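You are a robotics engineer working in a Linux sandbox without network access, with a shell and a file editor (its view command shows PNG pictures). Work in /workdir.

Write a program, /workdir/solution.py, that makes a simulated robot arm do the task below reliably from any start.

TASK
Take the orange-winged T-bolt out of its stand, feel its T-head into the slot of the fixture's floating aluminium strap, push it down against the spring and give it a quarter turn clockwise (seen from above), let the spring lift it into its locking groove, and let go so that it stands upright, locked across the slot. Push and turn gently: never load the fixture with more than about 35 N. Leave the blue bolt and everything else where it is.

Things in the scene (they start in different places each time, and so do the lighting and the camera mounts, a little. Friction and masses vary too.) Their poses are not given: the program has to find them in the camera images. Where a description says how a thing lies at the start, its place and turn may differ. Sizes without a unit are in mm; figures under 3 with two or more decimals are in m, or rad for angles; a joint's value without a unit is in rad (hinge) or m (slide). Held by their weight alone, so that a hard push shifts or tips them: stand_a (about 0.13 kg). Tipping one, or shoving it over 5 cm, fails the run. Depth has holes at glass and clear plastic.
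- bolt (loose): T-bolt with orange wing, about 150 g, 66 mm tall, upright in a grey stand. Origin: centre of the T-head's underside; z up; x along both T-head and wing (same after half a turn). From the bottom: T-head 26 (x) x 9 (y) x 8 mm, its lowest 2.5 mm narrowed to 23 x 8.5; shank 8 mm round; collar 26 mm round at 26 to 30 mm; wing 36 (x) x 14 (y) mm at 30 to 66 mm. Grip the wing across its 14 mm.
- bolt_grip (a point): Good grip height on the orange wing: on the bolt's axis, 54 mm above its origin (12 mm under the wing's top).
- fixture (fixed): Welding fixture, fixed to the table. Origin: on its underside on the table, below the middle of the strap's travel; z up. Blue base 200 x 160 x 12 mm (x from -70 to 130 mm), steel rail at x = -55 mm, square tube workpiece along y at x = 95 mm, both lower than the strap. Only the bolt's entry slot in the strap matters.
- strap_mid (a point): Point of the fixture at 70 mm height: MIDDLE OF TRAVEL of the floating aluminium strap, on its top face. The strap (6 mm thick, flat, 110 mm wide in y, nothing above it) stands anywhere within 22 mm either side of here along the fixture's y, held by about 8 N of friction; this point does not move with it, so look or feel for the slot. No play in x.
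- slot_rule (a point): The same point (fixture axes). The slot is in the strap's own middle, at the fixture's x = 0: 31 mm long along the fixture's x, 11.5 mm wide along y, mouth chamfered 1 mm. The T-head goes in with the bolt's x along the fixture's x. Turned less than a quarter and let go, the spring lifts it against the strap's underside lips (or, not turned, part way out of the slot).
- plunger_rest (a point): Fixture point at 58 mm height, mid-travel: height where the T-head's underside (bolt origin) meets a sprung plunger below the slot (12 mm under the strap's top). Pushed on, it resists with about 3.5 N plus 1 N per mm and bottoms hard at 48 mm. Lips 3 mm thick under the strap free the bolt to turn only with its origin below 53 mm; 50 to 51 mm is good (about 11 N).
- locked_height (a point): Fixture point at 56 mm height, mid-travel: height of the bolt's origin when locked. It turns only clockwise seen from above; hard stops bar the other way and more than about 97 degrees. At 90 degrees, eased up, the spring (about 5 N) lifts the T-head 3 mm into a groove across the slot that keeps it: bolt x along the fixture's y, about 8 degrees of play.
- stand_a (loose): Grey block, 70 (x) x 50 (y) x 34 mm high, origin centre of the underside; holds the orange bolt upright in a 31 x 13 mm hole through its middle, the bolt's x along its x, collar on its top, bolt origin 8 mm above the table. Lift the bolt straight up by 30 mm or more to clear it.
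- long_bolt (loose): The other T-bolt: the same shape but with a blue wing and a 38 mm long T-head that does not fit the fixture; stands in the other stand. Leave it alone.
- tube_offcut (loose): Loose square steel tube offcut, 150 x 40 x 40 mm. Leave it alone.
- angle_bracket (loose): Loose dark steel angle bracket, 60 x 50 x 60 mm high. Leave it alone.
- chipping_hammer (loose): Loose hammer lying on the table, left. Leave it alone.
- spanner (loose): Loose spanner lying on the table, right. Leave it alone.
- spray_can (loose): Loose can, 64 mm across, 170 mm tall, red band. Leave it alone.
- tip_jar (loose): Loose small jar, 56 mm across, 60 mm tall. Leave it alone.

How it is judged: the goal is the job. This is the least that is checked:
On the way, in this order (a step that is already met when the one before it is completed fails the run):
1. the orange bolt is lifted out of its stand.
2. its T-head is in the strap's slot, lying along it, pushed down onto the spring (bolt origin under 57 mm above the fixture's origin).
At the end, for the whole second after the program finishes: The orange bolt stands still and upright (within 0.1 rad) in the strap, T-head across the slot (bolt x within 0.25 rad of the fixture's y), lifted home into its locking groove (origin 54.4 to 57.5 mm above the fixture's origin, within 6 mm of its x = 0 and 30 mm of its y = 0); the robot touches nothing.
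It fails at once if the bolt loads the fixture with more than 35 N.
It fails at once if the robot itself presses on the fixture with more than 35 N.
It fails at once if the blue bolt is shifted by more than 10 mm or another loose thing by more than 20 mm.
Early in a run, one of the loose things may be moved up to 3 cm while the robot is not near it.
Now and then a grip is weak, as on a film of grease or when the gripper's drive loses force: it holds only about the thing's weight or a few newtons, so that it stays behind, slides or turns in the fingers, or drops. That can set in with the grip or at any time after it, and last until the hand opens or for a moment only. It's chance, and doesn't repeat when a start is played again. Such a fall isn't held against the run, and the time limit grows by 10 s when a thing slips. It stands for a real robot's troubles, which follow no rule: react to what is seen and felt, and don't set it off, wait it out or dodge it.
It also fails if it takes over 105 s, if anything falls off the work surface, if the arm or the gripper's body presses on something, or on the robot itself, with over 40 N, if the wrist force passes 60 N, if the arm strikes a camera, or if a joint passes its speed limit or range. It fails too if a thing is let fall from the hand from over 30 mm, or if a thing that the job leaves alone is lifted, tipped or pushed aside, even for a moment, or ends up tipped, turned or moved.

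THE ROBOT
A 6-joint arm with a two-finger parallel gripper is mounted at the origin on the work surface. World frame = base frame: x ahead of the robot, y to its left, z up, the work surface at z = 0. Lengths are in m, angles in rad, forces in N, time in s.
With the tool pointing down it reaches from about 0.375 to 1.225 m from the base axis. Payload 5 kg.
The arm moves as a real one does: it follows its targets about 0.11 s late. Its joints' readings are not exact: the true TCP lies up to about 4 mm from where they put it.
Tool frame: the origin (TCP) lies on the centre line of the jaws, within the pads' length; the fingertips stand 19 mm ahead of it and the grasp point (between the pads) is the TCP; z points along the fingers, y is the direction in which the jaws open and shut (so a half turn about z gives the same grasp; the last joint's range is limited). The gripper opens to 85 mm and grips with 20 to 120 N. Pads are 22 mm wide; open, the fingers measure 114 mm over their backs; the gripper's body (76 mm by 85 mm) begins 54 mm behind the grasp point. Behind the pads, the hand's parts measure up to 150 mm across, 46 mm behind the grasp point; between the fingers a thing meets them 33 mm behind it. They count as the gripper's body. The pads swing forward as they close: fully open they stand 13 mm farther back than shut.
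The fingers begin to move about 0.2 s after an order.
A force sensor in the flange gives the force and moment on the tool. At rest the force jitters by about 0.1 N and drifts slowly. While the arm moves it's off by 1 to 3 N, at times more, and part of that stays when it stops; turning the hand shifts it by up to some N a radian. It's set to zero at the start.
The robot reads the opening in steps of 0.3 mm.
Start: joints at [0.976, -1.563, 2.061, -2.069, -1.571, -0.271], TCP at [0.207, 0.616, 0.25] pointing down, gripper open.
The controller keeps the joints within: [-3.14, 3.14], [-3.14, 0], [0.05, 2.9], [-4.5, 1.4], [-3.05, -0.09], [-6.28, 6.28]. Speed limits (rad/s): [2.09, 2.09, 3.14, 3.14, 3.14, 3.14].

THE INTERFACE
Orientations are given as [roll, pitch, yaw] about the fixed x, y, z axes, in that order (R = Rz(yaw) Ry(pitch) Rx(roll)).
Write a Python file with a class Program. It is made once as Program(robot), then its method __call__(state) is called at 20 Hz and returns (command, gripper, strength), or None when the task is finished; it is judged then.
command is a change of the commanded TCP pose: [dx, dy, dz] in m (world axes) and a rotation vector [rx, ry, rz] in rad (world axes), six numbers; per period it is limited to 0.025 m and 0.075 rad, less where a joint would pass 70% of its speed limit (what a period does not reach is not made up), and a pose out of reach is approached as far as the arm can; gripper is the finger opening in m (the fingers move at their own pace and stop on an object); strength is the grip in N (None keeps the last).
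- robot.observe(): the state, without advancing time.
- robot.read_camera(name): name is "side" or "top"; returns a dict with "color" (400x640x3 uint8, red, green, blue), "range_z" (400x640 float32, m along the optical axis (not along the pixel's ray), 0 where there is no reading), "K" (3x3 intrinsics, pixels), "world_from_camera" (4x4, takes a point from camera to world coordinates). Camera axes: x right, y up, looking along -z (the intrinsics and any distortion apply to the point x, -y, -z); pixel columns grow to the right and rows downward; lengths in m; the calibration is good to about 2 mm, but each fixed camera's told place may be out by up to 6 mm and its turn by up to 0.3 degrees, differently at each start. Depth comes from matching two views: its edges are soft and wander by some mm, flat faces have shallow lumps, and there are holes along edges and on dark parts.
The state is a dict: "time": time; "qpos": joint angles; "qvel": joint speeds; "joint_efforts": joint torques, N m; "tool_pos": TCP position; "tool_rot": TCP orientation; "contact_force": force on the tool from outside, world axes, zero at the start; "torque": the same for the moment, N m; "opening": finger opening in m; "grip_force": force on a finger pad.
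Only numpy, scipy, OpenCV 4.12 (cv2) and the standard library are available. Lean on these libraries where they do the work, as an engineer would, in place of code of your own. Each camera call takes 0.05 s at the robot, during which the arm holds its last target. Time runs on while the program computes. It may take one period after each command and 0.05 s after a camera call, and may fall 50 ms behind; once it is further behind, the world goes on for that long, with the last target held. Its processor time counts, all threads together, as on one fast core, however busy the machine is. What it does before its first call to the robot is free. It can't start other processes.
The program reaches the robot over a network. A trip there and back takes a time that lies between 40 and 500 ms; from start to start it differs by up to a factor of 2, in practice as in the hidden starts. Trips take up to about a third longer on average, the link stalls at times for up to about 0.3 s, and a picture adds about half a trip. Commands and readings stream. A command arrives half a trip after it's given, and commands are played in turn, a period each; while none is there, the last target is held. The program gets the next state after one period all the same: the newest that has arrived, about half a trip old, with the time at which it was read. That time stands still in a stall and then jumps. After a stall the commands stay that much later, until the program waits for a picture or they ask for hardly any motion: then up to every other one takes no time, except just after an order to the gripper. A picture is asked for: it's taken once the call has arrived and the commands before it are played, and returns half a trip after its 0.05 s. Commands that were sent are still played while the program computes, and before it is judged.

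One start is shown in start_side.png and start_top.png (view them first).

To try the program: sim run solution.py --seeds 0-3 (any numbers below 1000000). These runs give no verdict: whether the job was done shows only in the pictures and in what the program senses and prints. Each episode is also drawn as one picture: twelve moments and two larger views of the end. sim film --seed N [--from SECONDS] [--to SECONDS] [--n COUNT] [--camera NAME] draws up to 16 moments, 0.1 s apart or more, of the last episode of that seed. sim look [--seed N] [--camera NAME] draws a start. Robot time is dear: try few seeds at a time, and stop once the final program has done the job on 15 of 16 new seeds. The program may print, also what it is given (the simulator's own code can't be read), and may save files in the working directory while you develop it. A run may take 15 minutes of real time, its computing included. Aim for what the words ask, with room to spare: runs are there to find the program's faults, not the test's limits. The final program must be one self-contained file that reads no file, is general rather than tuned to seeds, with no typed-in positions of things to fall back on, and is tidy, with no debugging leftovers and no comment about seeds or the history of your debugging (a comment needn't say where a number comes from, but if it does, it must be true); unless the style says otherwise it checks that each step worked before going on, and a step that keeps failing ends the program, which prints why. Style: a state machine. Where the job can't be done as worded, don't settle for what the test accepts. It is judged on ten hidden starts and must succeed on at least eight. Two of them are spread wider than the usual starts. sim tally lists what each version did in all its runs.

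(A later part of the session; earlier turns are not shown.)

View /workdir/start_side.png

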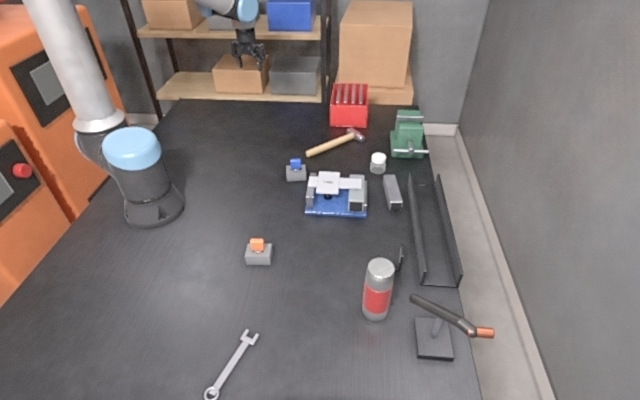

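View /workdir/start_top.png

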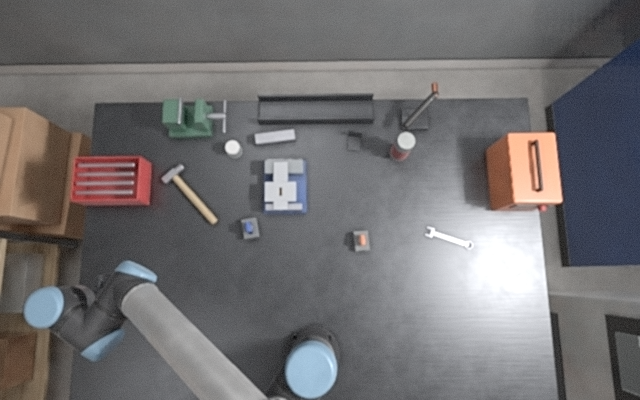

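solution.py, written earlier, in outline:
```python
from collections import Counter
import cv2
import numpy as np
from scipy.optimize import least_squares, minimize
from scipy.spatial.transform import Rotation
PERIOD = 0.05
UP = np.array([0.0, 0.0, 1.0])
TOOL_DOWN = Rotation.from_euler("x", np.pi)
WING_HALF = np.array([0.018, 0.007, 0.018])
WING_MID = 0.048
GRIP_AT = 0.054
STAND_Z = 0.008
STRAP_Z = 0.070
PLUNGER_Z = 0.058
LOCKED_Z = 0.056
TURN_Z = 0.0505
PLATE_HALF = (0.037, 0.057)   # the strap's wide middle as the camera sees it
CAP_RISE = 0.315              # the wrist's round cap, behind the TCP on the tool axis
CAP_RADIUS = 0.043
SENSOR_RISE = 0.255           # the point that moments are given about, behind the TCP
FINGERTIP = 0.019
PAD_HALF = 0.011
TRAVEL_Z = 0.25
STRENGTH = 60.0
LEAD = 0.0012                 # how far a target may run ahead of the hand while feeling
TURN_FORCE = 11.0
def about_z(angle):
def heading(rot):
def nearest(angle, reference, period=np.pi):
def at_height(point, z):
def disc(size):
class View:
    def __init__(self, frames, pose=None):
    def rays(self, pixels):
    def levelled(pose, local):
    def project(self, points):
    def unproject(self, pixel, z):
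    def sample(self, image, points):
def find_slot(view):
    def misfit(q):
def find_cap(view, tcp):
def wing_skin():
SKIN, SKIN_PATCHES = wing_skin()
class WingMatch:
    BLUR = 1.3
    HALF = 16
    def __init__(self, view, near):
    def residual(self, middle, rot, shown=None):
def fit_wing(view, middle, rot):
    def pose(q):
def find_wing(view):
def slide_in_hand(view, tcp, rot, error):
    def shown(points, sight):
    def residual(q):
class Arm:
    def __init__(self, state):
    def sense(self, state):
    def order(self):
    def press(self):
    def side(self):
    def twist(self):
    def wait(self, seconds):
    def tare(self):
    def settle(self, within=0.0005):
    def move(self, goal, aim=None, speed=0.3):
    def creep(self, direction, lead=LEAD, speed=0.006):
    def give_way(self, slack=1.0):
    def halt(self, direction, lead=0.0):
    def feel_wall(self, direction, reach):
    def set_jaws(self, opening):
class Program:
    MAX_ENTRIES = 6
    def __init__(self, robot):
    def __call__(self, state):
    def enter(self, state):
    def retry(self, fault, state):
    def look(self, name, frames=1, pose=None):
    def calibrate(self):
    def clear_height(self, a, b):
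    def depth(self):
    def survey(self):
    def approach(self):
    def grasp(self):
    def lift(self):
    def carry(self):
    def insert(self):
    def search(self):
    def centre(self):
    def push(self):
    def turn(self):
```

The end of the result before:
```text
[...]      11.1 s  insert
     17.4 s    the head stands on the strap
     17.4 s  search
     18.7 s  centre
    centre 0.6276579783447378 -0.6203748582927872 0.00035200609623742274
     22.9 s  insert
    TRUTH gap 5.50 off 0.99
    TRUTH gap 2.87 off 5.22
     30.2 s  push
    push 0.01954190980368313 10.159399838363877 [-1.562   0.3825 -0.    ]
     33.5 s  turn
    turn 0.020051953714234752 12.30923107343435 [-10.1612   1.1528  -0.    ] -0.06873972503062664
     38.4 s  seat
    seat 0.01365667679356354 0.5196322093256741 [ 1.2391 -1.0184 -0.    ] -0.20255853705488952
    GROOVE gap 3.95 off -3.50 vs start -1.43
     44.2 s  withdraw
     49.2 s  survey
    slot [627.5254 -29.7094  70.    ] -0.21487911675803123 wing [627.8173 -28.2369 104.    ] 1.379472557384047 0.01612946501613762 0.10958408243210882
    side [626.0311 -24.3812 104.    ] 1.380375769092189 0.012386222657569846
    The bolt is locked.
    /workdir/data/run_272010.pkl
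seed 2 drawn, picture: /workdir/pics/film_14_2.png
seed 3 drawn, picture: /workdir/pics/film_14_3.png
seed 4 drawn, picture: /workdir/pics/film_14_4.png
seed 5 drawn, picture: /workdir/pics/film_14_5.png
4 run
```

```bash
cd /workdir; cat > dev/lg.py <<'E'
import pickle,sys,numpy as np
from scipy.spatial.transform import Rotation as R
np.set_printoptions(precision=2,suppress=True,linewidth=200,floatmode='fixed')
log,pics=pickle.load(open(sys.argv[1],'rb')); t0,t1,k=float(sys.argv[2]),float(sys.argv[3]),int(sys.argv[4])
for e in log[::k]:
    st=e['st']
    if t0<=st['time']<=t1:
        print('%-8s %.2f'%(e['tag'],st['time']),st['tool_pos']*1e3,(e['target']-st['tool_pos'])*1e3,'yaw %.3f %.3f'%(st['tool_rot'][2],e['yaw']),'P %.1f'%e['press'],e['side'][:2],'tw %.2f'%e['twist'],'o %.1f g %.0f'%(st['opening']*1e3,st['grip_force']))
E
python3 dev/lg.py data/run_284861.pkl 31 43 3; python3 dev/lg.py data/run_265990.pkl 12 20 3
```

View /workdir/pics/film_14_5.png

```text
truth    31.12 [548.81  73.69 114.78] [ 0.11 -0.02  0.10] yaw -0.424 -0.424 P -0.9 [0.02 0.02] tw -0.00 o 13.1 g 59
push     31.27 [548.81  73.69 114.78] [ 0.11 -0.02 -0.50] yaw -0.424 -0.424 P -1.2 [0.05 0.03] tw -0.00 o 13.1 g 59
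push     31.42 [548.81  73.69 114.78] [ 0.11 -0.03 -1.18] yaw -0.424 -0.424 P -1.2 [0.03 0.01] tw -0.00 o 13.1 g 59
push     31.57 [548.82  73.68 114.42] [ 0.10 -0.02 -1.18] yaw -0.424 -0.424 P -0.9 [ 0.01 -0.01] tw -0.00 o 13.1 g 59
push     31.71 [548.79  73.69 113.69] [ 0.13 -0.03 -1.12] yaw -0.424 -0.424 P -0.6 [ 0.01 -0.01] tw 0.00 o 13.1 g 59
push     31.88 [548.81  73.69 113.26] [ 0.10 -0.03 -1.19] yaw -0.424 -0.424 P -0.6 [ 0.04 -0.01] tw -0.00 o 13.1 g 59
push     31.99 [548.81  73.69 112.83] [ 0.11 -0.02 -1.19] yaw -0.424 -0.424 P -0.5 [ 0.00 -0.01] tw 0.01 o 13.1 g 59
push     32.14 [548.81  73.69 112.24] [ 0.11 -0.03 -1.18] yaw -0.424 -0.424 P -1.0 [-0.02 -0.03] tw 0.00 o 13.1 g 59
push     32.32 [548.96  73.66 111.85] [-0.05  0.00 -1.24] yaw -0.424 -0.424 P 2.2 [-0.66  0.13] tw 0.00 o 13.1 g 60
push     32.48 [548.99  73.66 111.24] [-0.07  0.01 -1.26] yaw -0.424 -0.424 P 2.9 [-0.75  0.14] tw -0.00 o 13.1 g 60
push     32.62 [549.01  73.66 110.83] [-0.09  0.01 -1.27] yaw -0.424 -0.424 P 3.6 [-0.84  0.17] tw -0.00 o 13.1 g 60
push     32.77 [549.03  73.66 110.31] [-0.12  0.01 -1.28] yaw -0.424 -0.424 P 4.0 [-1.03  0.20] tw 0.00 o 13.1 g 60
push     32.92 [549.06  73.65 109.87] [-0.15  0.02 -1.29] yaw -0.424 -0.424 P 4.5 [-1.11  0.20] tw 0.00 o 13.1 g 60
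push     33.04 [549.09  73.64 109.48] [-0.18  0.03 -1.30] yaw -0.424 -0.424 P 4.9 [-1.14  0.24] tw -0.00 o 13.1 g 60
push     33.22 [549.11  73.64 108.94] [-0.21  0.03 -1.30] yaw -0.424 -0.424 P 5.1 [-1.23  0.26] tw 0.00 o 13.1 g 60
push     33.33 [549.11  73.64 108.63] [-0.23  0.03 -1.32] yaw -0.424 -0.424 P 6.1 [-1.29  0.28] tw -0.00 o 13.1 g 60
push     33.52 [549.14  73.63 108.10] [-0.27  0.04 -1.33] yaw -0.424 -0.424 P 6.3 [-1.40  0.28] tw 0.01 o 13.1 g 60
push     33.66 [549.14  73.64 107.69] [-0.29  0.04 -1.34] yaw -0.424 -0.424 P 6.9 [-1.49  0.27] tw 0.00 o 13.1 g 60
push     33.82 [549.14  73.64 107.25] [-0.32  0.05 -1.35] yaw -0.424 -0.424 P 7.3 [-1.57  0.26] tw -0.00 o 13.1 g 60
push     33.84 [549.14  73.64 107.17] [-0.34  0.05 -1.34] yaw -0.424 -0.424 P 7.2 [-1.57  0.27] tw 0.00 o 13.1 g 60
push     34.12 [549.14  73.63 106.50] [-0.36  0.05 -1.27] yaw -0.424 -0.424 P 8.1 [-1.65  0.31] tw 0.00 o 13.1 g 60
push     34.26 [549.14  73.63 106.33] [-0.38  0.07 -1.36] yaw -0.424 -0.424 P 8.2 [-1.72  0.30] tw 0.00 o 13.1 g 60
push     34.41 [549.15  73.62 106.04] [-0.43  0.08 -1.37] yaw -0.424 -0.424 P 8.3 [-1.86  0.29] tw 0.00 o 13.1 g 60
push     34.58 [549.13  73.64 105.45] [-0.45  0.07 -1.38] yaw -0.424 -0.424 P 9.2 [-1.74  0.33] tw 0.00 o 13.1 g 60
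push     34.72 [549.14  73.64 105.17] [-0.49  0.08 -1.39] yaw -0.424 -0.424 P 9.5 [-1.84  0.29] tw 0.00 o 13.1 g 61
push     34.84 [549.13  73.63 104.73] [-0.52  0.08 -1.39] yaw -0.424 -0.424 P 9.6 [-1.78  0.29] tw 0.00 o 13.1 g 61
push     35.02 [549.11  73.64 104.32] [-0.51  0.09 -0.37] yaw -0.424 -0.424 P 10.1 [-1.83  0.30] tw 0.01 o 13.1 g 61
push     35.17 [549.11  73.64 103.93] [-0.51  0.08  0.02] yaw -0.424 -0.424 P 10.6 [-1.79  0.29] tw -0.00 o 13.1 g 61
push     35.32 [549.09  73.64 104.30] [-0.50  0.08 -0.34] yaw -0.424 -0.424 P 9.9 [-1.65  0.27] tw 0.01 o 13.1 g 61
turn     35.47 [549.10  73.64 104.46] [-0.50  0.09 -0.51] yaw -0.424 -0.474 P 9.7 [-1.46  0.27] tw 0.01 o 13.1 g 61
turn     35.62 [549.10  73.63 104.47] [-0.50  0.09 -0.52] yaw -0.426 -0.476 P 9.7 [-1.20  0.11] tw 0.02 o 13.1 g 61
turn     35.77 [549.20  73.60 104.54] [-0.60  0.12 -0.58] yaw -0.465 -0.515 P 9.7 [-0.56 -0.20] tw 0.01 o 13.1 g 61
turn     35.91 [549.20  73.60 104.54] [-0.60  0.12 -0.58] yaw -0.474 -0.524 P 9.8 [-0.54 -0.18] tw 0.01 o 13.1 g 61
turn     36.08 [549.21  73.59 104.54] [-0.61  0.13 -0.59] yaw -0.504 -0.554 P 10.0 [-0.42 -0.22] tw 0.01 o 13.1 g 61
turn     36.23 [549.22  73.59 104.55] [-0.62  0.13 -0.60] yaw -0.522 -0.572 P 10.1 [-0.41 -0.23] tw 0.01 o 13.1 g 61
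turn     36.34 [549.21  73.59 104.54] [-0.61  0.13 -0.59] yaw -0.539 -0.589 P 9.6 [-0.41 -0.22] tw 0.00 o 13.1 g 61
turn     36.50 [549.21  73.59 104.55] [-0.62  0.13 -0.59] yaw -0.564 -0.614 P 9.9 [-0.38 -0.22] tw 0.01 o 13.1 g 61
turn     36.67 [549.21  73.59 104.55] [-0.61  0.13 -0.59] yaw -0.583 -0.633 P 10.0 [-0.41 -0.20] tw 0.01 o 13.1 g 61
turn     36.83 [549.21  73.60 104.55] [-0.62  0.12 -0.59] yaw -0.609 -0.708 P 9.8 [-0.37 -0.19] tw 0.00 o 13.1 g 61
turn     36.97 [549.21  73.58 104.55] [-0.61  0.14 -0.59] yaw -0.629 -0.783 P 9.5 [-0.36 -0.19] tw 0.00 o 13.1 g 61
turn     37.11 [549.21  73.59 104.55] [-0.62  0.13 -0.60] yaw -0.683 -0.843 P 8.7 [-0.34 -0.14] tw -0.00 o 13.1 g 61
turn     37.27 [549.21  73.59 104.55] [-0.62  0.13 -0.60] yaw -0.760 -0.917 P 9.9 [-0.31 -0.09] tw -0.01 o 13.1 g 61
turn     37.27 [549.21  73.59 104.55] [-0.62  0.13 -0.60] yaw -0.760 -0.920 P 9.9 [-0.31 -0.09] tw -0.01 o 13.1 g 61
turn     37.57 [549.18  73.57 104.52] [-0.58  0.15 -0.57] yaw -0.862 -0.995 P 9.6 [-0.67 -0.75] tw -0.01 o 13.1 g 61
turn     37.72 [549.14  73.54 104.50] [-0.54  0.18 -0.55] yaw -0.899 -1.059 P 9.8 [-1.31 -1.76] tw -0.02 o 13.1 g 61
turn     37.87 [549.10  73.49 104.48] [-0.52  0.20 -0.53] yaw -0.934 -1.094 P 9.6 [-1.90 -2.68] tw -0.01 o 13.1 g 61
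turn     37.98 [549.03  73.43 104.44] [-0.52  0.17 -0.48] yaw -0.986 -1.146 P 10.5 [-2.82 -4.01] tw -0.01 o 13.1 g 61
turn     38.17 [548.93  73.33 104.38] [-0.53  0.10 -0.42] yaw -1.058 -1.218 P 10.3 [-3.86 -5.63] tw -0.00 o 13.1 g 61
turn     38.30 [548.87  73.25 104.35] [-0.60 -0.01 -0.39] yaw -1.096 -1.256 P 10.5 [-4.38 -6.39] tw -0.01 o 13.1 g 61
turn     38.44 [548.78  73.16 104.33] [-0.66 -0.14 -0.38] yaw -1.146 -1.306 P 10.3 [-4.32 -6.38] tw -0.01 o 13.1 g 61
turn     38.62 [548.64  73.00 104.32] [-0.66 -0.18 -0.36] yaw -1.215 -1.375 P 10.1 [-4.11 -5.96] tw -0.01 o 13.1 g 61
turn     38.77 [548.56  72.84 104.35] [-0.69 -0.19 -0.40] yaw -1.265 -1.425 P 9.3 [-3.48 -5.10] tw -0.02 o 13.1 g 61
turn     38.92 [548.45  72.67 104.37] [-0.67 -0.15 -0.42] yaw -1.318 -1.472 P 9.5 [-2.79 -4.18] tw -0.03 o 13.1 g 61
turn     39.08 [548.36  72.50 104.41] [-0.64 -0.07 -0.45] yaw -1.379 -1.539 P 10.1 [-2.26 -3.50] tw -0.03 o 13.1 g 61
turn     39.17 [548.31  72.41 104.42] [-0.64 -0.05 -0.47] yaw -1.414 -1.574 P 9.7 [-2.02 -3.09] tw -0.03 o 13.1 g 61
turn     39.35 [548.23  72.28 104.44] [-0.59  0.03 -0.49] yaw -1.473 -1.633 P 10.0 [-1.68 -2.71] tw -0.02 o 13.1 g 61
turn     39.52 [548.17  72.18 104.45] [-0.56  0.09 -0.50] yaw -1.537 -1.697 P 9.4 [-1.63 -2.71] tw -0.03 o 13.1 g 61
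turn     39.64 [548.14  72.12 104.45] [-0.55  0.10 -0.49] yaw -1.574 -1.734 P 9.4 [-1.55 -2.69] tw -0.03 o 13.1 g 61
turn     39.83 [548.10  72.06 104.45] [-0.54  0.11 -0.50] yaw -1.645 -1.798 P 9.7 [-1.66 -2.95] tw -0.03 o 13.1 g 61
turn     39.97 [548.05  72.00 104.44] [-0.53  0.12 -0.48] yaw -1.699 -1.859 P 10.1 [-2.04 -2.92] tw -0.03 o 13.1 g 61
turn     40.12 [547.92  72.00 104.37] [-0.46  0.06 -0.42] yaw -1.745 -1.905 P 10.5 [-3.48 -2.30] tw -0.02 o 13.1 g 61
turn     40.19 [547.82  72.01 104.31] [-0.43  0.02 -0.36] yaw -1.771 -1.931 P 10.4 [-4.44 -1.91] tw -0.00 o 13.1 g 61
turn     40.42 [547.40  72.09 104.08] [-0.25 -0.08 -0.13] yaw -1.862 -1.995 P 11.8 [-7.90  0.07] tw 0.03 o 13.1 g 61
turn     40.56 [547.15  72.13 103.96] [-0.31 -0.09 -0.00] yaw -1.905 -1.995 P 12.0 [-9.29  1.38] tw 0.05 o 13.1 g 61
turn     40.70 [546.82  72.22 103.83] [-0.36 -0.08  0.13] yaw -1.956 -1.995 P 12.8 [-11.33   3.25] tw 0.09 o 13.1 g 61
seat     40.87 [546.37  72.35 103.74] [-0.28 -0.05  0.21] yaw -1.991 -1.995 P 9.7 [-8.76  4.14] tw 0.12 o 13.1 g 61
seat     41.00 [546.20  72.38 103.82] [-0.35  0.03  0.26] yaw -1.994 -1.995 P 8.9 [-6.63  3.60] tw 0.08 o 13.1 g 61
seat     41.12 [546.08  72.45 103.96] [-0.39  0.07  0.26] yaw -1.994 -1.995 P 8.8 [-5.06  3.18] tw 0.06 o 13.1 g 61
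seat     41.32 [545.95  72.53 104.23] [-0.36  0.06  0.26] yaw -1.994 -1.995 P 8.8 [-3.35  2.43] tw 0.05 o 13.1 g 61
seat     41.43 [545.91  72.57 104.42] [-0.37  0.06  0.24] yaw -1.994 -1.995 P 9.1 [-2.69  1.85] tw 0.03 o 13.1 g 61
seat     41.62 [545.85  72.62 104.75] [-0.33  0.02  0.29] yaw -1.994 -1.995 P 8.2 [-1.86  1.18] tw 0.02 o 13.1 g 61
seat     41.75 [545.84  72.63 104.95] [-0.32  0.01  0.27] yaw -1.994 -1.995 P 8.5 [-1.58  0.95] tw 0.01 o 13.1 g 61
seat     41.90 [545.82  72.63 105.25] [-0.30  0.00  0.30] yaw -1.994 -1.995 P 8.0 [-1.37  0.81] tw 0.02 o 13.1 g 61
seat     42.08 [545.82  72.63 105.55] [-0.30  0.00  0.31] yaw -1.994 -1.995 P 7.8 [-1.20  0.80] tw 0.01 o 13.1 g 60
seat     42.22 [545.81  72.64 105.81] [-0.29  0.00  0.31] yaw -1.994 -1.995 P 7.7 [-1.12  0.80] tw 0.01 o 13.1 g 60
seat     42.37 [545.81  72.64 106.12] [-0.29  0.00  0.31] yaw -1.994 -1.995 P 7.7 [-0.98  0.77] tw 0.01 o 13.1 g 60
seat     42.48 [545.81  72.63 106.31] [-0.29  0.00  0.33] yaw -1.994 -1.995 P 7.4 [-0.87  0.78] tw 0.01 o 13.1 g 60
seat     42.67 [545.79  72.64 106.65] [-0.27 -0.01  0.33] yaw -1.994 -1.995 P 7.3 [-0.75  0.76] tw 0.01 o 13.1 g 60
seat     42.80 [545.80  72.65 106.89] [-0.28 -0.01  0.35] yaw -1.994 -1.995 P 7.0 [-0.64  0.74] tw -0.00 o 13.1 g 60
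seat     42.98 [545.79  72.64 107.23] [-0.27 -0.00  0.37] yaw -1.994 -1.995 P 6.6 [-0.45  0.75] tw 0.00 o 13.1 g 60
insert   12.12 [597.44 -17.93 126.82] [ 0.11 -0.04 -1.20] yaw -0.410 -0.410 P -0.2 [0.00 0.00] tw 0.00 o 13.1 g 58
insert   12.28 [597.44 -17.92 126.08] [ 0.11 -0.05 -1.20] yaw -0.410 -0.410 P 0.1 [ 0.01 -0.02] tw 0.01 o 13.1 g 58
insert   12.43 [597.44 -17.92 125.31] [ 0.11 -0.04 -1.20] yaw -0.410 -0.410 P 0.3 [-0.03  0.00] tw -0.00 o 13.1 g 58
insert   12.57 [597.44 -17.92 124.65] [ 0.11 -0.05 -1.20] yaw -0.410 -0.410 P -0.4 [-0.01 -0.01] tw -0.00 o 13.1 g 58
insert   12.73 [597.70 -18.01 124.10] [-0.16  0.04 -0.50] yaw -0.410 -0.410 P 8.2 [-1.56  0.44] tw -0.00 o 13.1 g 60
insert   12.88 [598.05 -18.12 124.00] [-0.56  0.17 -0.50] yaw -0.410 -0.410 P 12.3 [-2.48  0.70] tw -0.01 o 13.1 g 60
insert   13.03 [597.98 -18.09 124.05] [-0.52  0.15 -0.50] yaw -0.410 -0.410 P 9.5 [-1.07  0.37] tw -0.01 o 13.1 g 60
insert   13.18 [597.95 -18.09 124.06] [-0.49  0.15 -0.50] yaw -0.410 -0.410 P 8.8 [-0.54  0.28] tw 0.00 o 13.1 g 60
insert   13.33 [597.94 -18.09 124.07] [-0.47  0.14 -0.50] yaw -0.410 -0.410 P 8.9 [-0.29  0.25] tw 0.00 o 13.1 g 60
insert   13.47 [597.93 -18.09 124.07] [-0.47  0.15 -0.50] yaw -0.410 -0.410 P 8.3 [-0.22  0.19] tw 0.00 o 13.1 g 60
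search   13.62 [597.94 -18.09 124.08] [-0.47  0.14 -0.30] yaw -0.410 -0.410 P 8.6 [-0.17  0.20] tw 0.00 o 13.1 g 60
search   13.78 [597.93 -18.08 124.09] [-0.47  0.14 -0.31] yaw -0.410 -0.410 P 8.2 [-0.12  0.20] tw 0.00 o 13.1 g 60
search   13.93 [597.86 -18.07 124.14] [-0.40  0.13 -0.36] yaw -0.410 -0.410 P 5.2 [ 0.92 -0.19] tw 0.00 o 13.1 g 59
search   14.08 [597.83 -18.06 124.14] [-0.13  0.67 -0.36] yaw -0.410 -0.410 P 5.2 [ 0.99 -0.19] tw 0.01 o 13.1 g 59
search   14.23 [597.86 -17.94 124.14] [ 0.20  1.37 -0.36] yaw -0.410 -0.410 P 5.6 [ 0.43 -0.97] tw 0.01 o 13.1 g 59
search   14.38 [598.06 -17.43 124.12] [ 0.32  1.60 -0.34] yaw -0.410 -0.410 P 5.8 [-0.50 -1.09] tw 0.00 o 13.1 g 59
search   14.53 [598.34 -16.59 124.04] [ 0.39  1.57 -0.27] yaw -0.410 -0.410 P 3.8 [-0.23 -0.82] tw 0.00 o 13.1 g 59
centre   14.68 [598.33 -15.67 123.68] [ 0.20  0.18 -0.80] yaw -0.410 -0.410 P -0.5 [-0.01  0.02] tw 0.00 o 13.1 g 58
centre   14.82 [598.48 -15.37 123.45] [ 0.05 -0.12 -0.80] yaw -0.410 -0.410 P -0.4 [-0.00  0.01] tw 0.00 o 13.1 g 58
centre   14.98 [598.41 -15.44 122.80] [ 0.12 -0.05 -0.80] yaw -0.410 -0.410 P -0.1 [-0.01  0.02] tw -0.01 o 13.1 g 58
centre   15.12 [598.42 -15.44 122.37] [ 0.11 -0.04 -0.80] yaw -0.410 -0.410 P -0.0 [ 0.02 -0.01] tw 0.00 o 13.1 g 58
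centre   15.28 [598.41 -15.45 121.85] [ 0.67 -0.28  0.42] yaw -0.410 -0.410 P -0.2 [-0.02 -0.01] tw -0.00 o 13.1 g 58
centre   15.43 [598.43 -15.46 121.55] [ 1.11 -0.46  0.72] yaw -0.410 -0.410 P -0.0 [-0.09  0.02] tw 0.00 o 13.1 g 58
centre   15.57 [599.05 -15.71 122.09] [ 1.10 -0.48  0.18] yaw -0.410 -0.410 P 0.3 [ 0.02 -0.04] tw -0.00 o 13.1 g 58
centre   15.73 [599.55 -15.94 122.15] [ 1.10 -0.47  0.12] yaw -0.410 -0.410 P 0.4 [-0.01  0.00] tw 0.00 o 13.1 g 58
centre   15.88 [600.15 -16.20 122.16] [ 1.10 -0.47  0.11] yaw -0.410 -0.410 P -0.3 [ 0.02 -0.00] tw -0.01 o 13.1 g 58
centre   16.02 [600.63 -16.41 122.15] [ 1.10 -0.47  0.12] yaw -0.410 -0.410 P 0.2 [ 0.01 -0.01] tw -0.00 o 13.1 g 58
centre   16.18 [601.19 -16.65 122.15] [ 1.10 -0.47  0.12] yaw -0.410 -0.410 P -0.1 [-0.00 -0.01] tw -0.00 o 13.1 g 58
centre   16.33 [601.75 -16.89 122.14] [ 1.10 -0.48  0.13] yaw -0.410 -0.410 P 0.1 [ 0.00 -0.01] tw -0.00 o 13.1 g 58
centre   16.48 [602.28 -17.12 122.16] [ 1.10 -0.47  0.11] yaw -0.410 -0.410 P -0.1 [0.02 0.00] tw -0.00 o 13.1 g 58
centre   16.62 [602.76 -17.34 122.13] [ 1.10 -0.47  0.14] yaw -0.410 -0.410 P 0.4 [-0.03  0.01] tw -0.00 o 13.1 g 58
centre   16.78 [603.43 -17.62 122.21] [ 1.10 -0.48  0.06] yaw -0.410 -0.410 P 0.6 [-0.17  0.08] tw -0.01 o 13.1 g 58
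centre   16.79 [603.47 -17.63 122.22] [ 1.10 -0.48  0.05] yaw -0.410 -0.410 P 0.7 [-0.17  0.07] tw -0.00 o 13.1 g 58
centre   17.07 [604.12 -17.91 122.17] [-0.61  0.25  0.10] yaw -0.410 -0.410 P 4.7 [-4.10  1.49] tw -0.01 o 13.1 g 59
centre   17.19 [604.27 -17.96 122.14] [-1.11  0.46  0.13] yaw -0.410 -0.410 P 6.8 [-6.32  2.40] tw -0.01 o 13.1 g 59
centre   17.38 [603.36 -17.56 122.23] [-1.02  0.42  0.04] yaw -0.410 -0.410 P 0.3 [ 0.15 -0.03] tw 0.00 o 13.1 g 59
centre   17.52 [602.97 -17.42 122.22] [-1.10  0.48  0.05] yaw -0.410 -0.410 P -0.2 [ 0.16 -0.03] tw -0.00 o 13.1 g 59
centre   17.68 [602.22 -17.10 122.16] [-1.10  0.48  0.11] yaw -0.410 -0.410 P -0.6 [-0.01  0.01] tw -0.00 o 13.1 g 59
centre   17.82 [601.69 -16.87 122.15] [-1.10  0.49  0.12] yaw -0.410 -0.410 P -0.6 [0.01 0.03] tw -0.00 o 13.1 g 59
centre   17.98 [600.94 -16.54 122.14] [-1.04  0.46  0.13] yaw -0.410 -0.410 P -0.3 [0.01 0.02] tw -0.00 o 13.1 g 59
centre   18.12 [600.40 -16.30 122.15] [-1.10  0.48  0.12] yaw -0.410 -0.410 P -0.2 [-0.01  0.02] tw 0.01 o 13.1 g 59
centre   18.28 [599.71 -16.01 122.15] [-1.10  0.48  0.12] yaw -0.410 -0.410 P 0.0 [-0.01  0.02] tw 0.00 o 13.1 g 59
centre   18.43 [599.08 -15.74 122.15] [-1.09  0.49  0.12] yaw -0.410 -0.410 P 0.1 [-0.02 -0.02] tw 0.00 o 13.1 g 59
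centre   18.58 [598.42 -15.44 122.15] [-1.08  0.47  0.12] yaw -0.410 -0.410 P -0.2 [-0.02 -0.00] tw -0.00 o 13.1 g 59
centre   18.73 [597.82 -15.19 122.15] [-1.10  0.48  0.12] yaw -0.410 -0.410 P -0.1 [ 0.10 -0.06] tw 0.00 o 13.1 g 59
centre   18.88 [597.20 -14.92 122.20] [-1.10  0.49  0.07] yaw -0.410 -0.410 P 0.0 [ 0.08 -0.02] tw 0.00 o 13.1 g 59
centre   18.97 [596.86 -14.77 122.20] [-1.10  0.49  0.07] yaw -0.410 -0.410 P 0.2 [ 0.07 -0.05] tw 0.01 o 13.1 g 59
centre   19.18 [596.27 -14.51 122.31] [-0.79  0.35 -0.04] yaw -0.410 -0.410 P -1.0 [ 2.56 -1.05] tw 0.00 o 13.1 g 59
centre   19.32 [596.13 -14.46 122.39] [ 2.98 -1.28 -0.12] yaw -0.410 -0.410 P -1.0 [ 4.09 -1.72] tw 0.01 o 13.1 g 58
centre   19.48 [596.33 -14.59 122.48] [ 3.80 -1.60 -0.20] yaw -0.410 -0.410 P -0.5 [ 1.23 -0.87] tw 0.01 o 13.1 g 58
centre   19.62 [599.21 -15.81 122.18] [ 0.92 -0.37  0.09] yaw -0.410 -0.410 P -0.9 [ 0.19 -0.09] tw -0.01 o 13.1 g 58
insert   19.78 [599.98 -16.13 122.14] [ 0.15 -0.05 -0.77] yaw -0.410 -0.410 P -0.4 [0.02 0.02] tw -0.01 o 13.1 g 58
insert   19.92 [600.03 -16.15 121.94] [ 0.10 -0.03 -1.20] yaw -0.410 -0.410 P -0.4 [-0.00  0.01] tw -0.00 o 13.1 g 58
```

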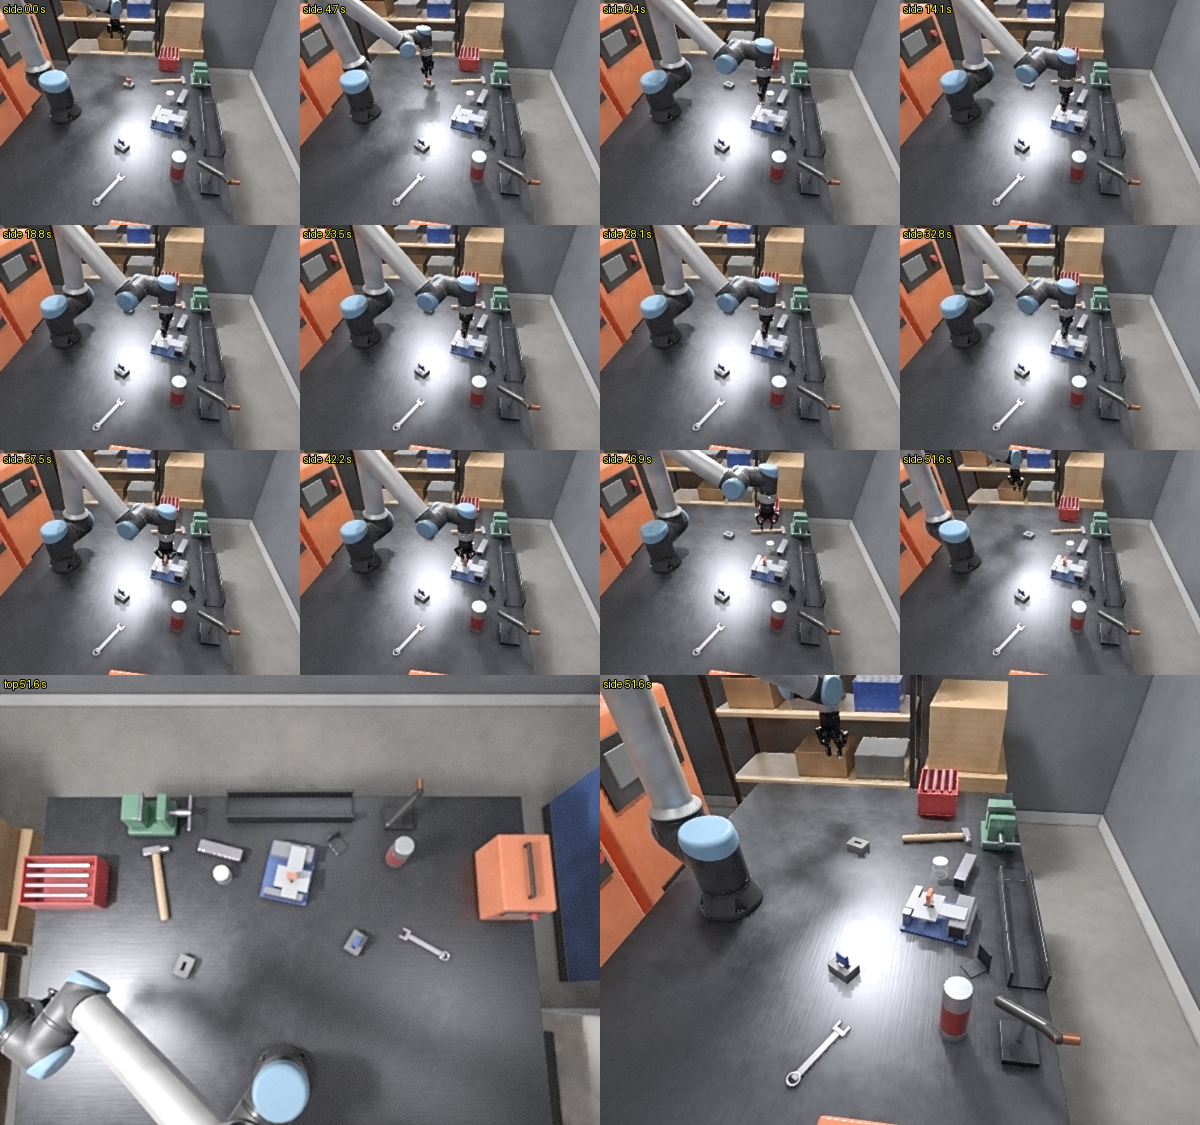

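```bash
cd /workdir; cat > dev/tail_drop.py <<'E'
_B2=Program
class Program(_B2):
    dropped=False; t0=None
    def hook(s,st):
        k=int(s.pics[0][2]['world_from_camera'][0,3]*1e6)%3
        when=[('lift',.35),('carry',.4),('carry',1.3)][k]
        if s.tag==when[0] and not s.dropped:
            s.t0=s.t0 or st['time']
            if st['time']>s.t0+when[1]:
                s.dropped=True; s.arm.jaws=.03; print('DROP',when,st['tool_pos']); s.t1=st['time']
        if s.dropped and s.holding and st['time']>s.t1+.6: s.holding=False; s.enter(s.withdraw)
    def survey(s):
        if not s.dropped: return (yield from super().survey())
        yield from s.arm.settle(); s.tag='after'
        s.look('top',3); s.look('side',3)
E
cat solution.py dev/tail.py dev/tail_drop.py > dev/run.py; sim run dev/run.py --seeds 6-13 | grep -E "seed|DROP|pkl|rror|moved|fail"
```

```text
seed 6: ran (15.22 s, 0.22 s of it while the program computed)
    moved [-0.186  -1.4678  0.    ] 0.1962800686270152
    DROP ('carry', 0.4) [0.5688 0.3072 0.1588]
    /workdir/data/run_263821.pkl
seed 7: ran (19.99 s, 0.06 s of it while the program computed)
    moved [-0.0334  0.4474  0.    ] 0.013448505944548956
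    DROP ('carry', 0.4) [ 0.5299 -0.3698  0.1589]
    /workdir/data/run_253033.pkl
seed 8: ran (16.56 s, 0.18 s of it while the program computed)
    moved [-0.0333 -0.2409  0.    ] 0.1036286558805069
    DROP ('carry', 1.3) [ 0.5417 -0.0213  0.1589]
    /workdir/data/run_268142.pkl
seed 9: ran (15.54 s, 0.21 s of it while the program computed)
    moved [0.5126 0.3865 0.    ] 0.015112072316376509
    DROP ('carry', 0.4) [0.4275 0.323  0.1588]
    /workdir/data/run_282910.pkl
seed 10: ran (19.33 s, 0.09 s of it while the program computed)
    moved [-0.0753 -1.7243  0.    ] 0.023073215671432626
    DROP ('lift', 0.35) [ 0.4128 -0.1897  0.0649]
    /workdir/data/run_264519.pkl
seed 11: ran (16.07 s, 0.17 s of it while the program computed)
    moved [ 0.0551 -0.2392  0.    ] 0.019705578820466696
    DROP ('carry', 0.4) [0.4519 0.2935 0.1589]
    /workdir/data/run_279523.pkl
seed 12: ran (19.05 s, 0.07 s of it while the program computed)
    moved [-0.0658  0.3765  0.    ] 0.010067735398829127
    DROP ('lift', 0.35) [ 0.572  -0.3543  0.0678]
    /workdir/data/run_276483.pkl
seed 13: ran (19.24 s, 0.09 s of it while the program computed)
    moved [0.2707 0.0037 0.    ] 0.0137235688641743
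    DROP ('lift', 0.35) [ 0.4837 -0.3091  0.0729]
    /workdir/data/run_292251.pkl
seed 6 drawn, picture: /workdir/pics/film_22_6.png
seed 7 drawn, picture: /workdir/pics/film_22_7.png
seed 8 drawn, picture: /workdir/pics/film_22_8.png
seed 9 drawn, picture: /workdir/pics/film_22_9.png
seed 10 drawn, picture: /workdir/pics/film_22_10.png
seed 11 drawn, picture: /workdir/pics/film_22_11.png
seed 12 drawn, picture: /workdir/pics/film_22_12.png
seed 13 drawn, picture: /workdir/pics/film_22_13.png
```

```bash
cd /workdir; cat > dev/v5.py <<'E'
import sys,pickle; sys.path.insert(0,'/workdir')
from solution import *
rows=[]
for n in sys.argv[1:]:
    log,pics=pickle.load(open(f'data/run_{n}.pkl','rb'))
    t0=View([p[2] for p in pics[:2]]); s0=View([pics[2][2]])
    t=View([p[2] for p in pics if p[0]=='after' and p[1]=='top']); s=View([p[2] for p in pics if p[0]=='after' and p[1]=='side'])
    w=find_wing(t); print(n,w,find_wing(s))
    if w is None: continue
    c=t.unproject(*w); r=[]
    for v in (t,s):
        u=np.round(v.project(c)).astype(int); sl=np.s_[max(u[1]-22,0):u[1]+22,u[0]-22:u[0]+22]
        r.append(cv2.resize(v.color[sl][...,::-1].astype('u1'),(220,220),interpolation=cv2.INTER_CUBIC))
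        r.append(cv2.resize(cv2.applyColorMap(np.clip(np.nan_to_num(v.points[sl][...,2]-c[2]+.04)/.06*255,0,255).astype('u1'),cv2.COLORMAP_TURBO),(220,220),interpolation=cv2.INTER_NEAREST))
    rows.append(np.hstack(r))
if len(rows)%2: rows.append(rows[0]*0)
cv2.imwrite('pics/a.png',np.hstack([np.vstack(rows[::2]),np.vstack(rows[1::2])]))
E
python3 dev/v5.py 263821 253033 268142 282910 264519 279523 276483 292251
```

View /workdir/pics/a.png

```text
263821 (array([272.28350003, 208.83442132]), np.float64(0.013196859222704305)) (array([314.58487219, 193.61490938]), np.float64(0.015120940059798915))
253033 (array([355.95766384, 232.90254082]), np.float64(0.017035140749545485)) (array([279.48694021, 251.99132329]), np.float64(0.015566204925870242))
268142 (array([313.84503558, 202.35640822]), np.float64(0.1141477803495703)) (array([300.67433569, 198.7515568 ]), np.float64(0.10957682432767507))
282910 (array([264.86222791, 201.18056978]), np.float64(0.01276217892936693)) (array([319.19374058, 187.3187921 ]), np.float64(0.015520789640681265))
264519 (array([332.99711139, 271.47161153]), np.float64(0.014295134729068515)) (array([226.12273702, 214.10401439]), np.float64(0.01725645967112943))
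279523 (array([290.73141597, 220.02952618]), np.float64(0.011954467975786587)) (array([289.39807482, 197.53279987]), np.float64(0.01587449474518654))
276483 (array([407.09890103, 194.31174656]), np.float64(0.06108575008698891)) (array([303.44680176, 300.79623321]), np.float64(0.06672412990021509))
292251 (array([377.87746455, 195.85713771]), np.float64(0.014157617174274995)) (array([304.74790735, 276.43509556]), np.float64(0.015538125333140251))
```

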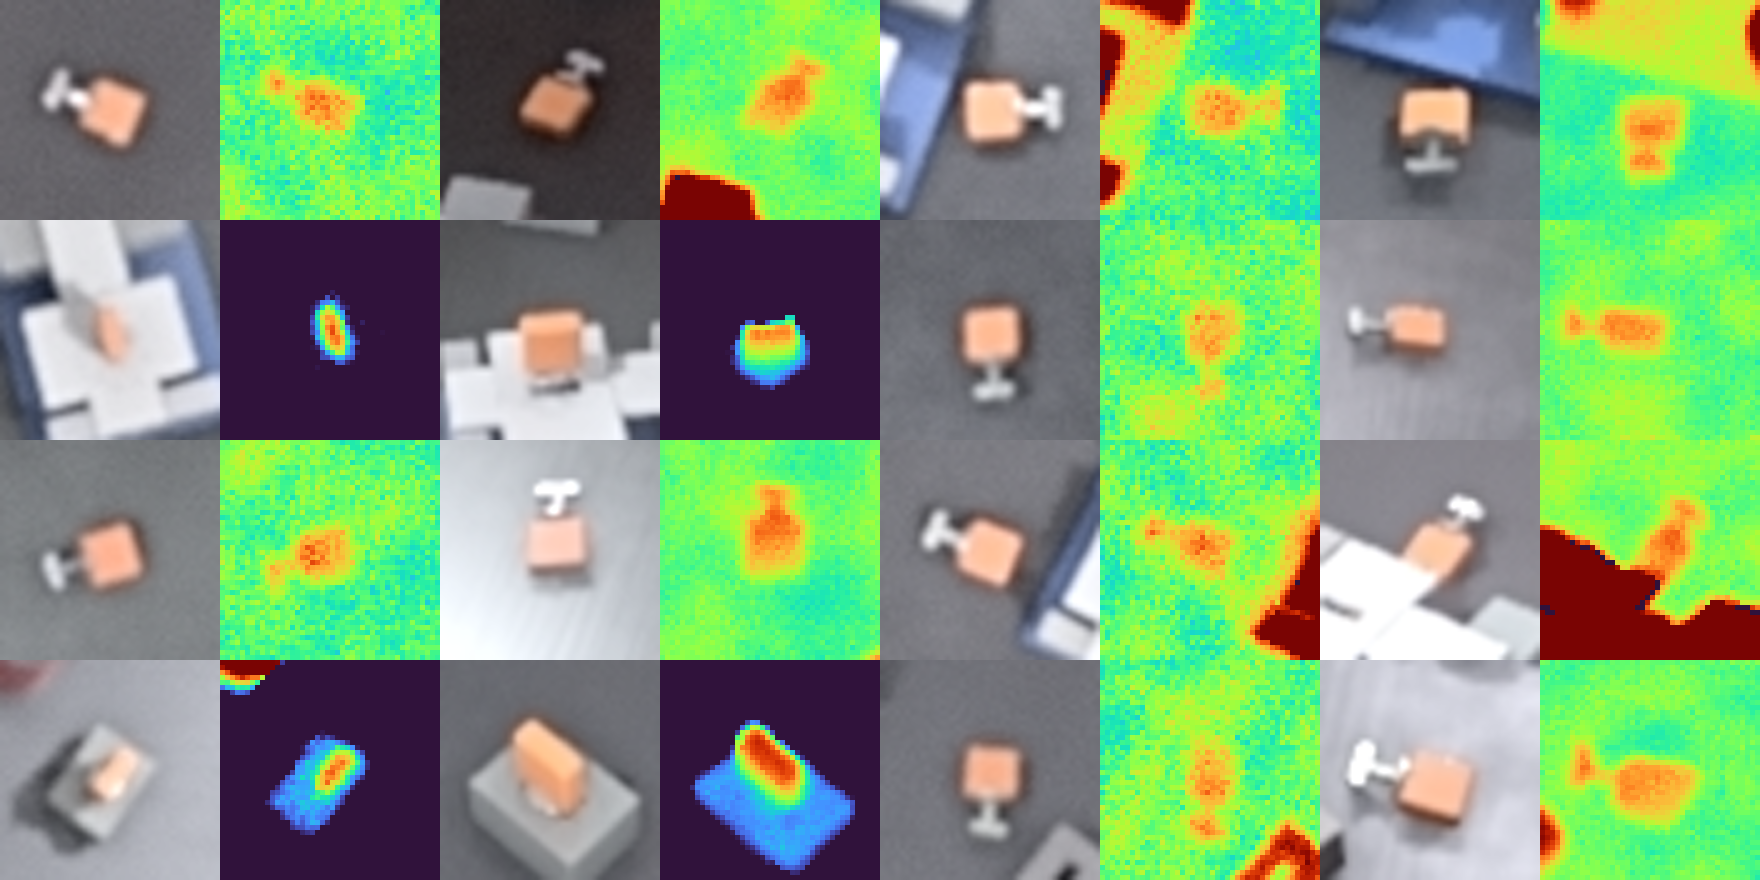

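```bash
cd /workdir; cat > dev/v6.py <<'E'
import sys,pickle,glob; sys.path.insert(0,'/workdir')
import solution as S
from solution import *
np.set_printoptions(precision=1,suppress=True,linewidth=200)
E=[];FT=[]
for f in sorted(glob.glob('data/run_*')):
    log,pics=pickle.load(open(f,'rb'))
    t=View([p[2] for p in pics[:2]]); s=View([pics[2][2]])
    out=[]
    for tag,n,c,st in pics:
        if n=='top' and tag in('approach','carry'):
            e=find_cap(View([c],t.pose),st['tool_pos']); out.append((st['tool_pos'][:2]*1e3,None if e is None else e[:2]*1e3))
            if e is not None: E.append(np.r_[(st['tool_pos']-t.eye)[:2]/(t.eye[2]-st['tool_pos'][2]-.315),e[:2]*1e3])
    print(f,out)
    L=[e for e in log if e['tag'] in('truth','centre')]
    if L:
        F=np.array([e['st']['contact_force'] for e in L]);T=np.array([e['st']['torque'] for e in L]);F-=F.mean(0);T-=T.mean(0)
        print('   lever',1e3/np.polyfit(T[:,0],F[:,1],1)[0],1e3/np.polyfit(T[:,1],F[:,0],1)[0])
E=np.array(E);print(E.mean(0),E.std(0))
A=np.zeros((2*len(E),3));A[::2,0]=1;A[1::2,1]=1;A[:,2]=E[:,:2].ravel();print(np.linalg.lstsq(A,E[:,2:].ravel(),rcond=None)[0], np.linalg.lstsq(A[:,2:],E[:,2:].ravel(),rcond=None)[0])
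for f in sorted(glob.glob('data/exp1*')):
    log,pics=pickle.load(open(f,'rb'));t=View([pics[0][2]])
    print(f,find_slot(t)[0]*1e3,[find_cap(View([c],t.pose),st['tool_pos'])*1e3 for tag,n,c,st in pics[2:] if n=='top'])
E
python3 dev/v6.py
```

```text
data/run_253033.pkl [(array([ 524.1, -379.2]), array([-4.5, -0.4]))]
data/run_263821.pkl [(array([560.3, 330.4]), array([-7.2, -0.1]))]
data/run_264519.pkl [(array([ 409.3, -190.9]), array([-3.7, -1.1]))]
data/run_265990.pkl [(array([ 558.6, -184.4]), array([-2. , -0.3])), (array([599.1, -17.2]), array([-0.3,  0.4]))]
   lever 313.7038625075021 -307.1986606439589
data/run_268142.pkl [(array([498.2, 245.2]), array([-1.7, -6.9])), (array([541.5, -22.6]), array([-5. , -5.8]))]
data/run_272010.pkl [(array([343.8, 329.4]), array([-2.4,  1.3])), (array([629.8, -31. ]), array([-4.2,  0.9]))]
   lever 315.79730189297595 -307.01706495522694
data/run_276483.pkl [(array([ 566. , -356.1]), array([-6.2, -1.6]))]
data/run_279523.pkl [(array([436. , 313.7]), array([-7.9, -3. ]))]
data/run_282910.pkl [(array([421.9, 336.7]), array([1.7, 6.8]))]
data/run_284861.pkl [(array([ 563.1, -380.6]), array([-9.1, -1.6])), (array([552.4,  72.6]), array([-6.2, -4. ]))]
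   lever 301.7399225286974 -305.75591925427386
data/run_292251.pkl [(array([ 478.2, -302.8]), array([-5.7,  6.6]))]
data/run_294895.pkl [(array([ 412.8, -236.8]), array([-1.1,  5.1])), (array([565.3, -97.6]), array([-1.3,  2.8]))]
   lever 309.94242545781026 -306.2461467114163
[ 0.2  0.  -3.9 -0.1] [0.1 0.2 2.8 3.7]
[-3.4 -0.  -2.5] [-9.6]
data/exp1_268171.pkl [578.6 -56.4  70. ] [array([-7.8,  2.1,  0. ]), array([-8.1,  2.6,  0. ]), array([-8.9,  1.5,  0. ])]
data/exp1_268811.pkl [431.9 -43.6  70. ] [array([-1. ,  1.4,  0. ]), array([-1.2,  0.7,  0. ]), array([0.6, 1.5, 0. ])]
```

```bash
cd /workdir; cat > dev/v7.py <<'E'
import sys,pickle,glob; sys.path.insert(0,'/workdir')
from solution import *
np.set_printoptions(precision=1,suppress=True,linewidth=200)
ims=[];D=[];E=[]
g=np.arange(-.07,.07,.0005);G=np.stack([*np.meshgrid(g,-g),np.zeros((len(g),)*2)],-1)
for f in sorted(glob.glob('data/run_*')):
    log,pics=pickle.load(open(f,'rb'))
    t=View([p[2] for p in pics[:2]]); s=View([pics[2][2]])
    px,h=find_wing(t); w,r,m=min([fit_wing(t,t.unproject(px,.064)-.008*UP,about_z(y)) for y in (0,1.05,2.1)],key=lambda f:f[2])
    w2,r2,m2=fit_wing(s,w,r); D.append((w2-w)*1e3); print(w*1e3,D[-1],'%.3f %.3f %.2f'%(m,m2,heading(r2)-heading(r)))
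    for tag,n,c,st in pics:
        if n=='top' and tag=='approach':
            v=View([c],t.pose);e=find_cap(v,st['tool_pos']);R=about_z(st['qpos'][0]).as_matrix();E.append(np.r_[e@R*1e3,e*1e3-D[-1]*-1])
            im=v.sample(v.color,G@R.T+st['tool_pos']+e+.315*UP)[...,::-1].clip(0,255).astype('u1').copy();cv2.circle(im,(140,140),86,(0,0,255));ims.append(im)
print(np.mean(D,0),np.std(D,0),np.mean(E,0),np.std(E,0))
cv2.imwrite('pics/a.png',np.vstack([np.hstack(ims[i:i+4]) for i in (0,4,8)]))
E
python3 dev/v7.py
```

View /workdir/pics/a.png

```text
[ 524.1 -379.2   56. ] [-0.2  5.1  0. ] 0.016 0.015 -0.09
[560.3 330.4  56. ] [ 0.8 31.5  0. ] 0.010 0.188 0.22
[ 409.3 -190.9   56. ] [-0.1 10.1  0. ] 0.027 0.037 0.10
[ 558.6 -184.4   56. ] [1.2 6.6 0. ] 0.054 0.016 0.01
[498.2 245.3  56. ] [-1.9 -2.1  0. ] 0.020 0.126 0.01
[343.8 329.4  56. ] [-7.5  6.4  0. ] 0.020 0.015 -0.05
[ 566.  -356.1   56. ] [-1.7  3.1  0. ] 0.045 0.014 -0.00
[436.  313.7  56. ] [ 1. -2.  0.] 0.136 0.023 0.00
[421.9 336.7  56. ] [-12.1   3.7   0. ] 0.046 0.016 0.14
[ 563.1 -380.6   56. ] [ 3.7 -0.6  0. ] 0.019 0.014 -0.08
[ 478.2 -302.8   56. ] [ 5.1 -6.9  0. ] 0.034 0.016 -0.11
[ 412.8 -236.8   56. ] [2.3 7.9 0. ] 0.033 0.012 -0.09
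[-0.8  5.2  0. ] [4.6 9.2 0. ] [-3.6 -1.5  0.  -4.9  5.6  0. ] [ 3.3  4.   0.   3.5 10.   0. ]
```

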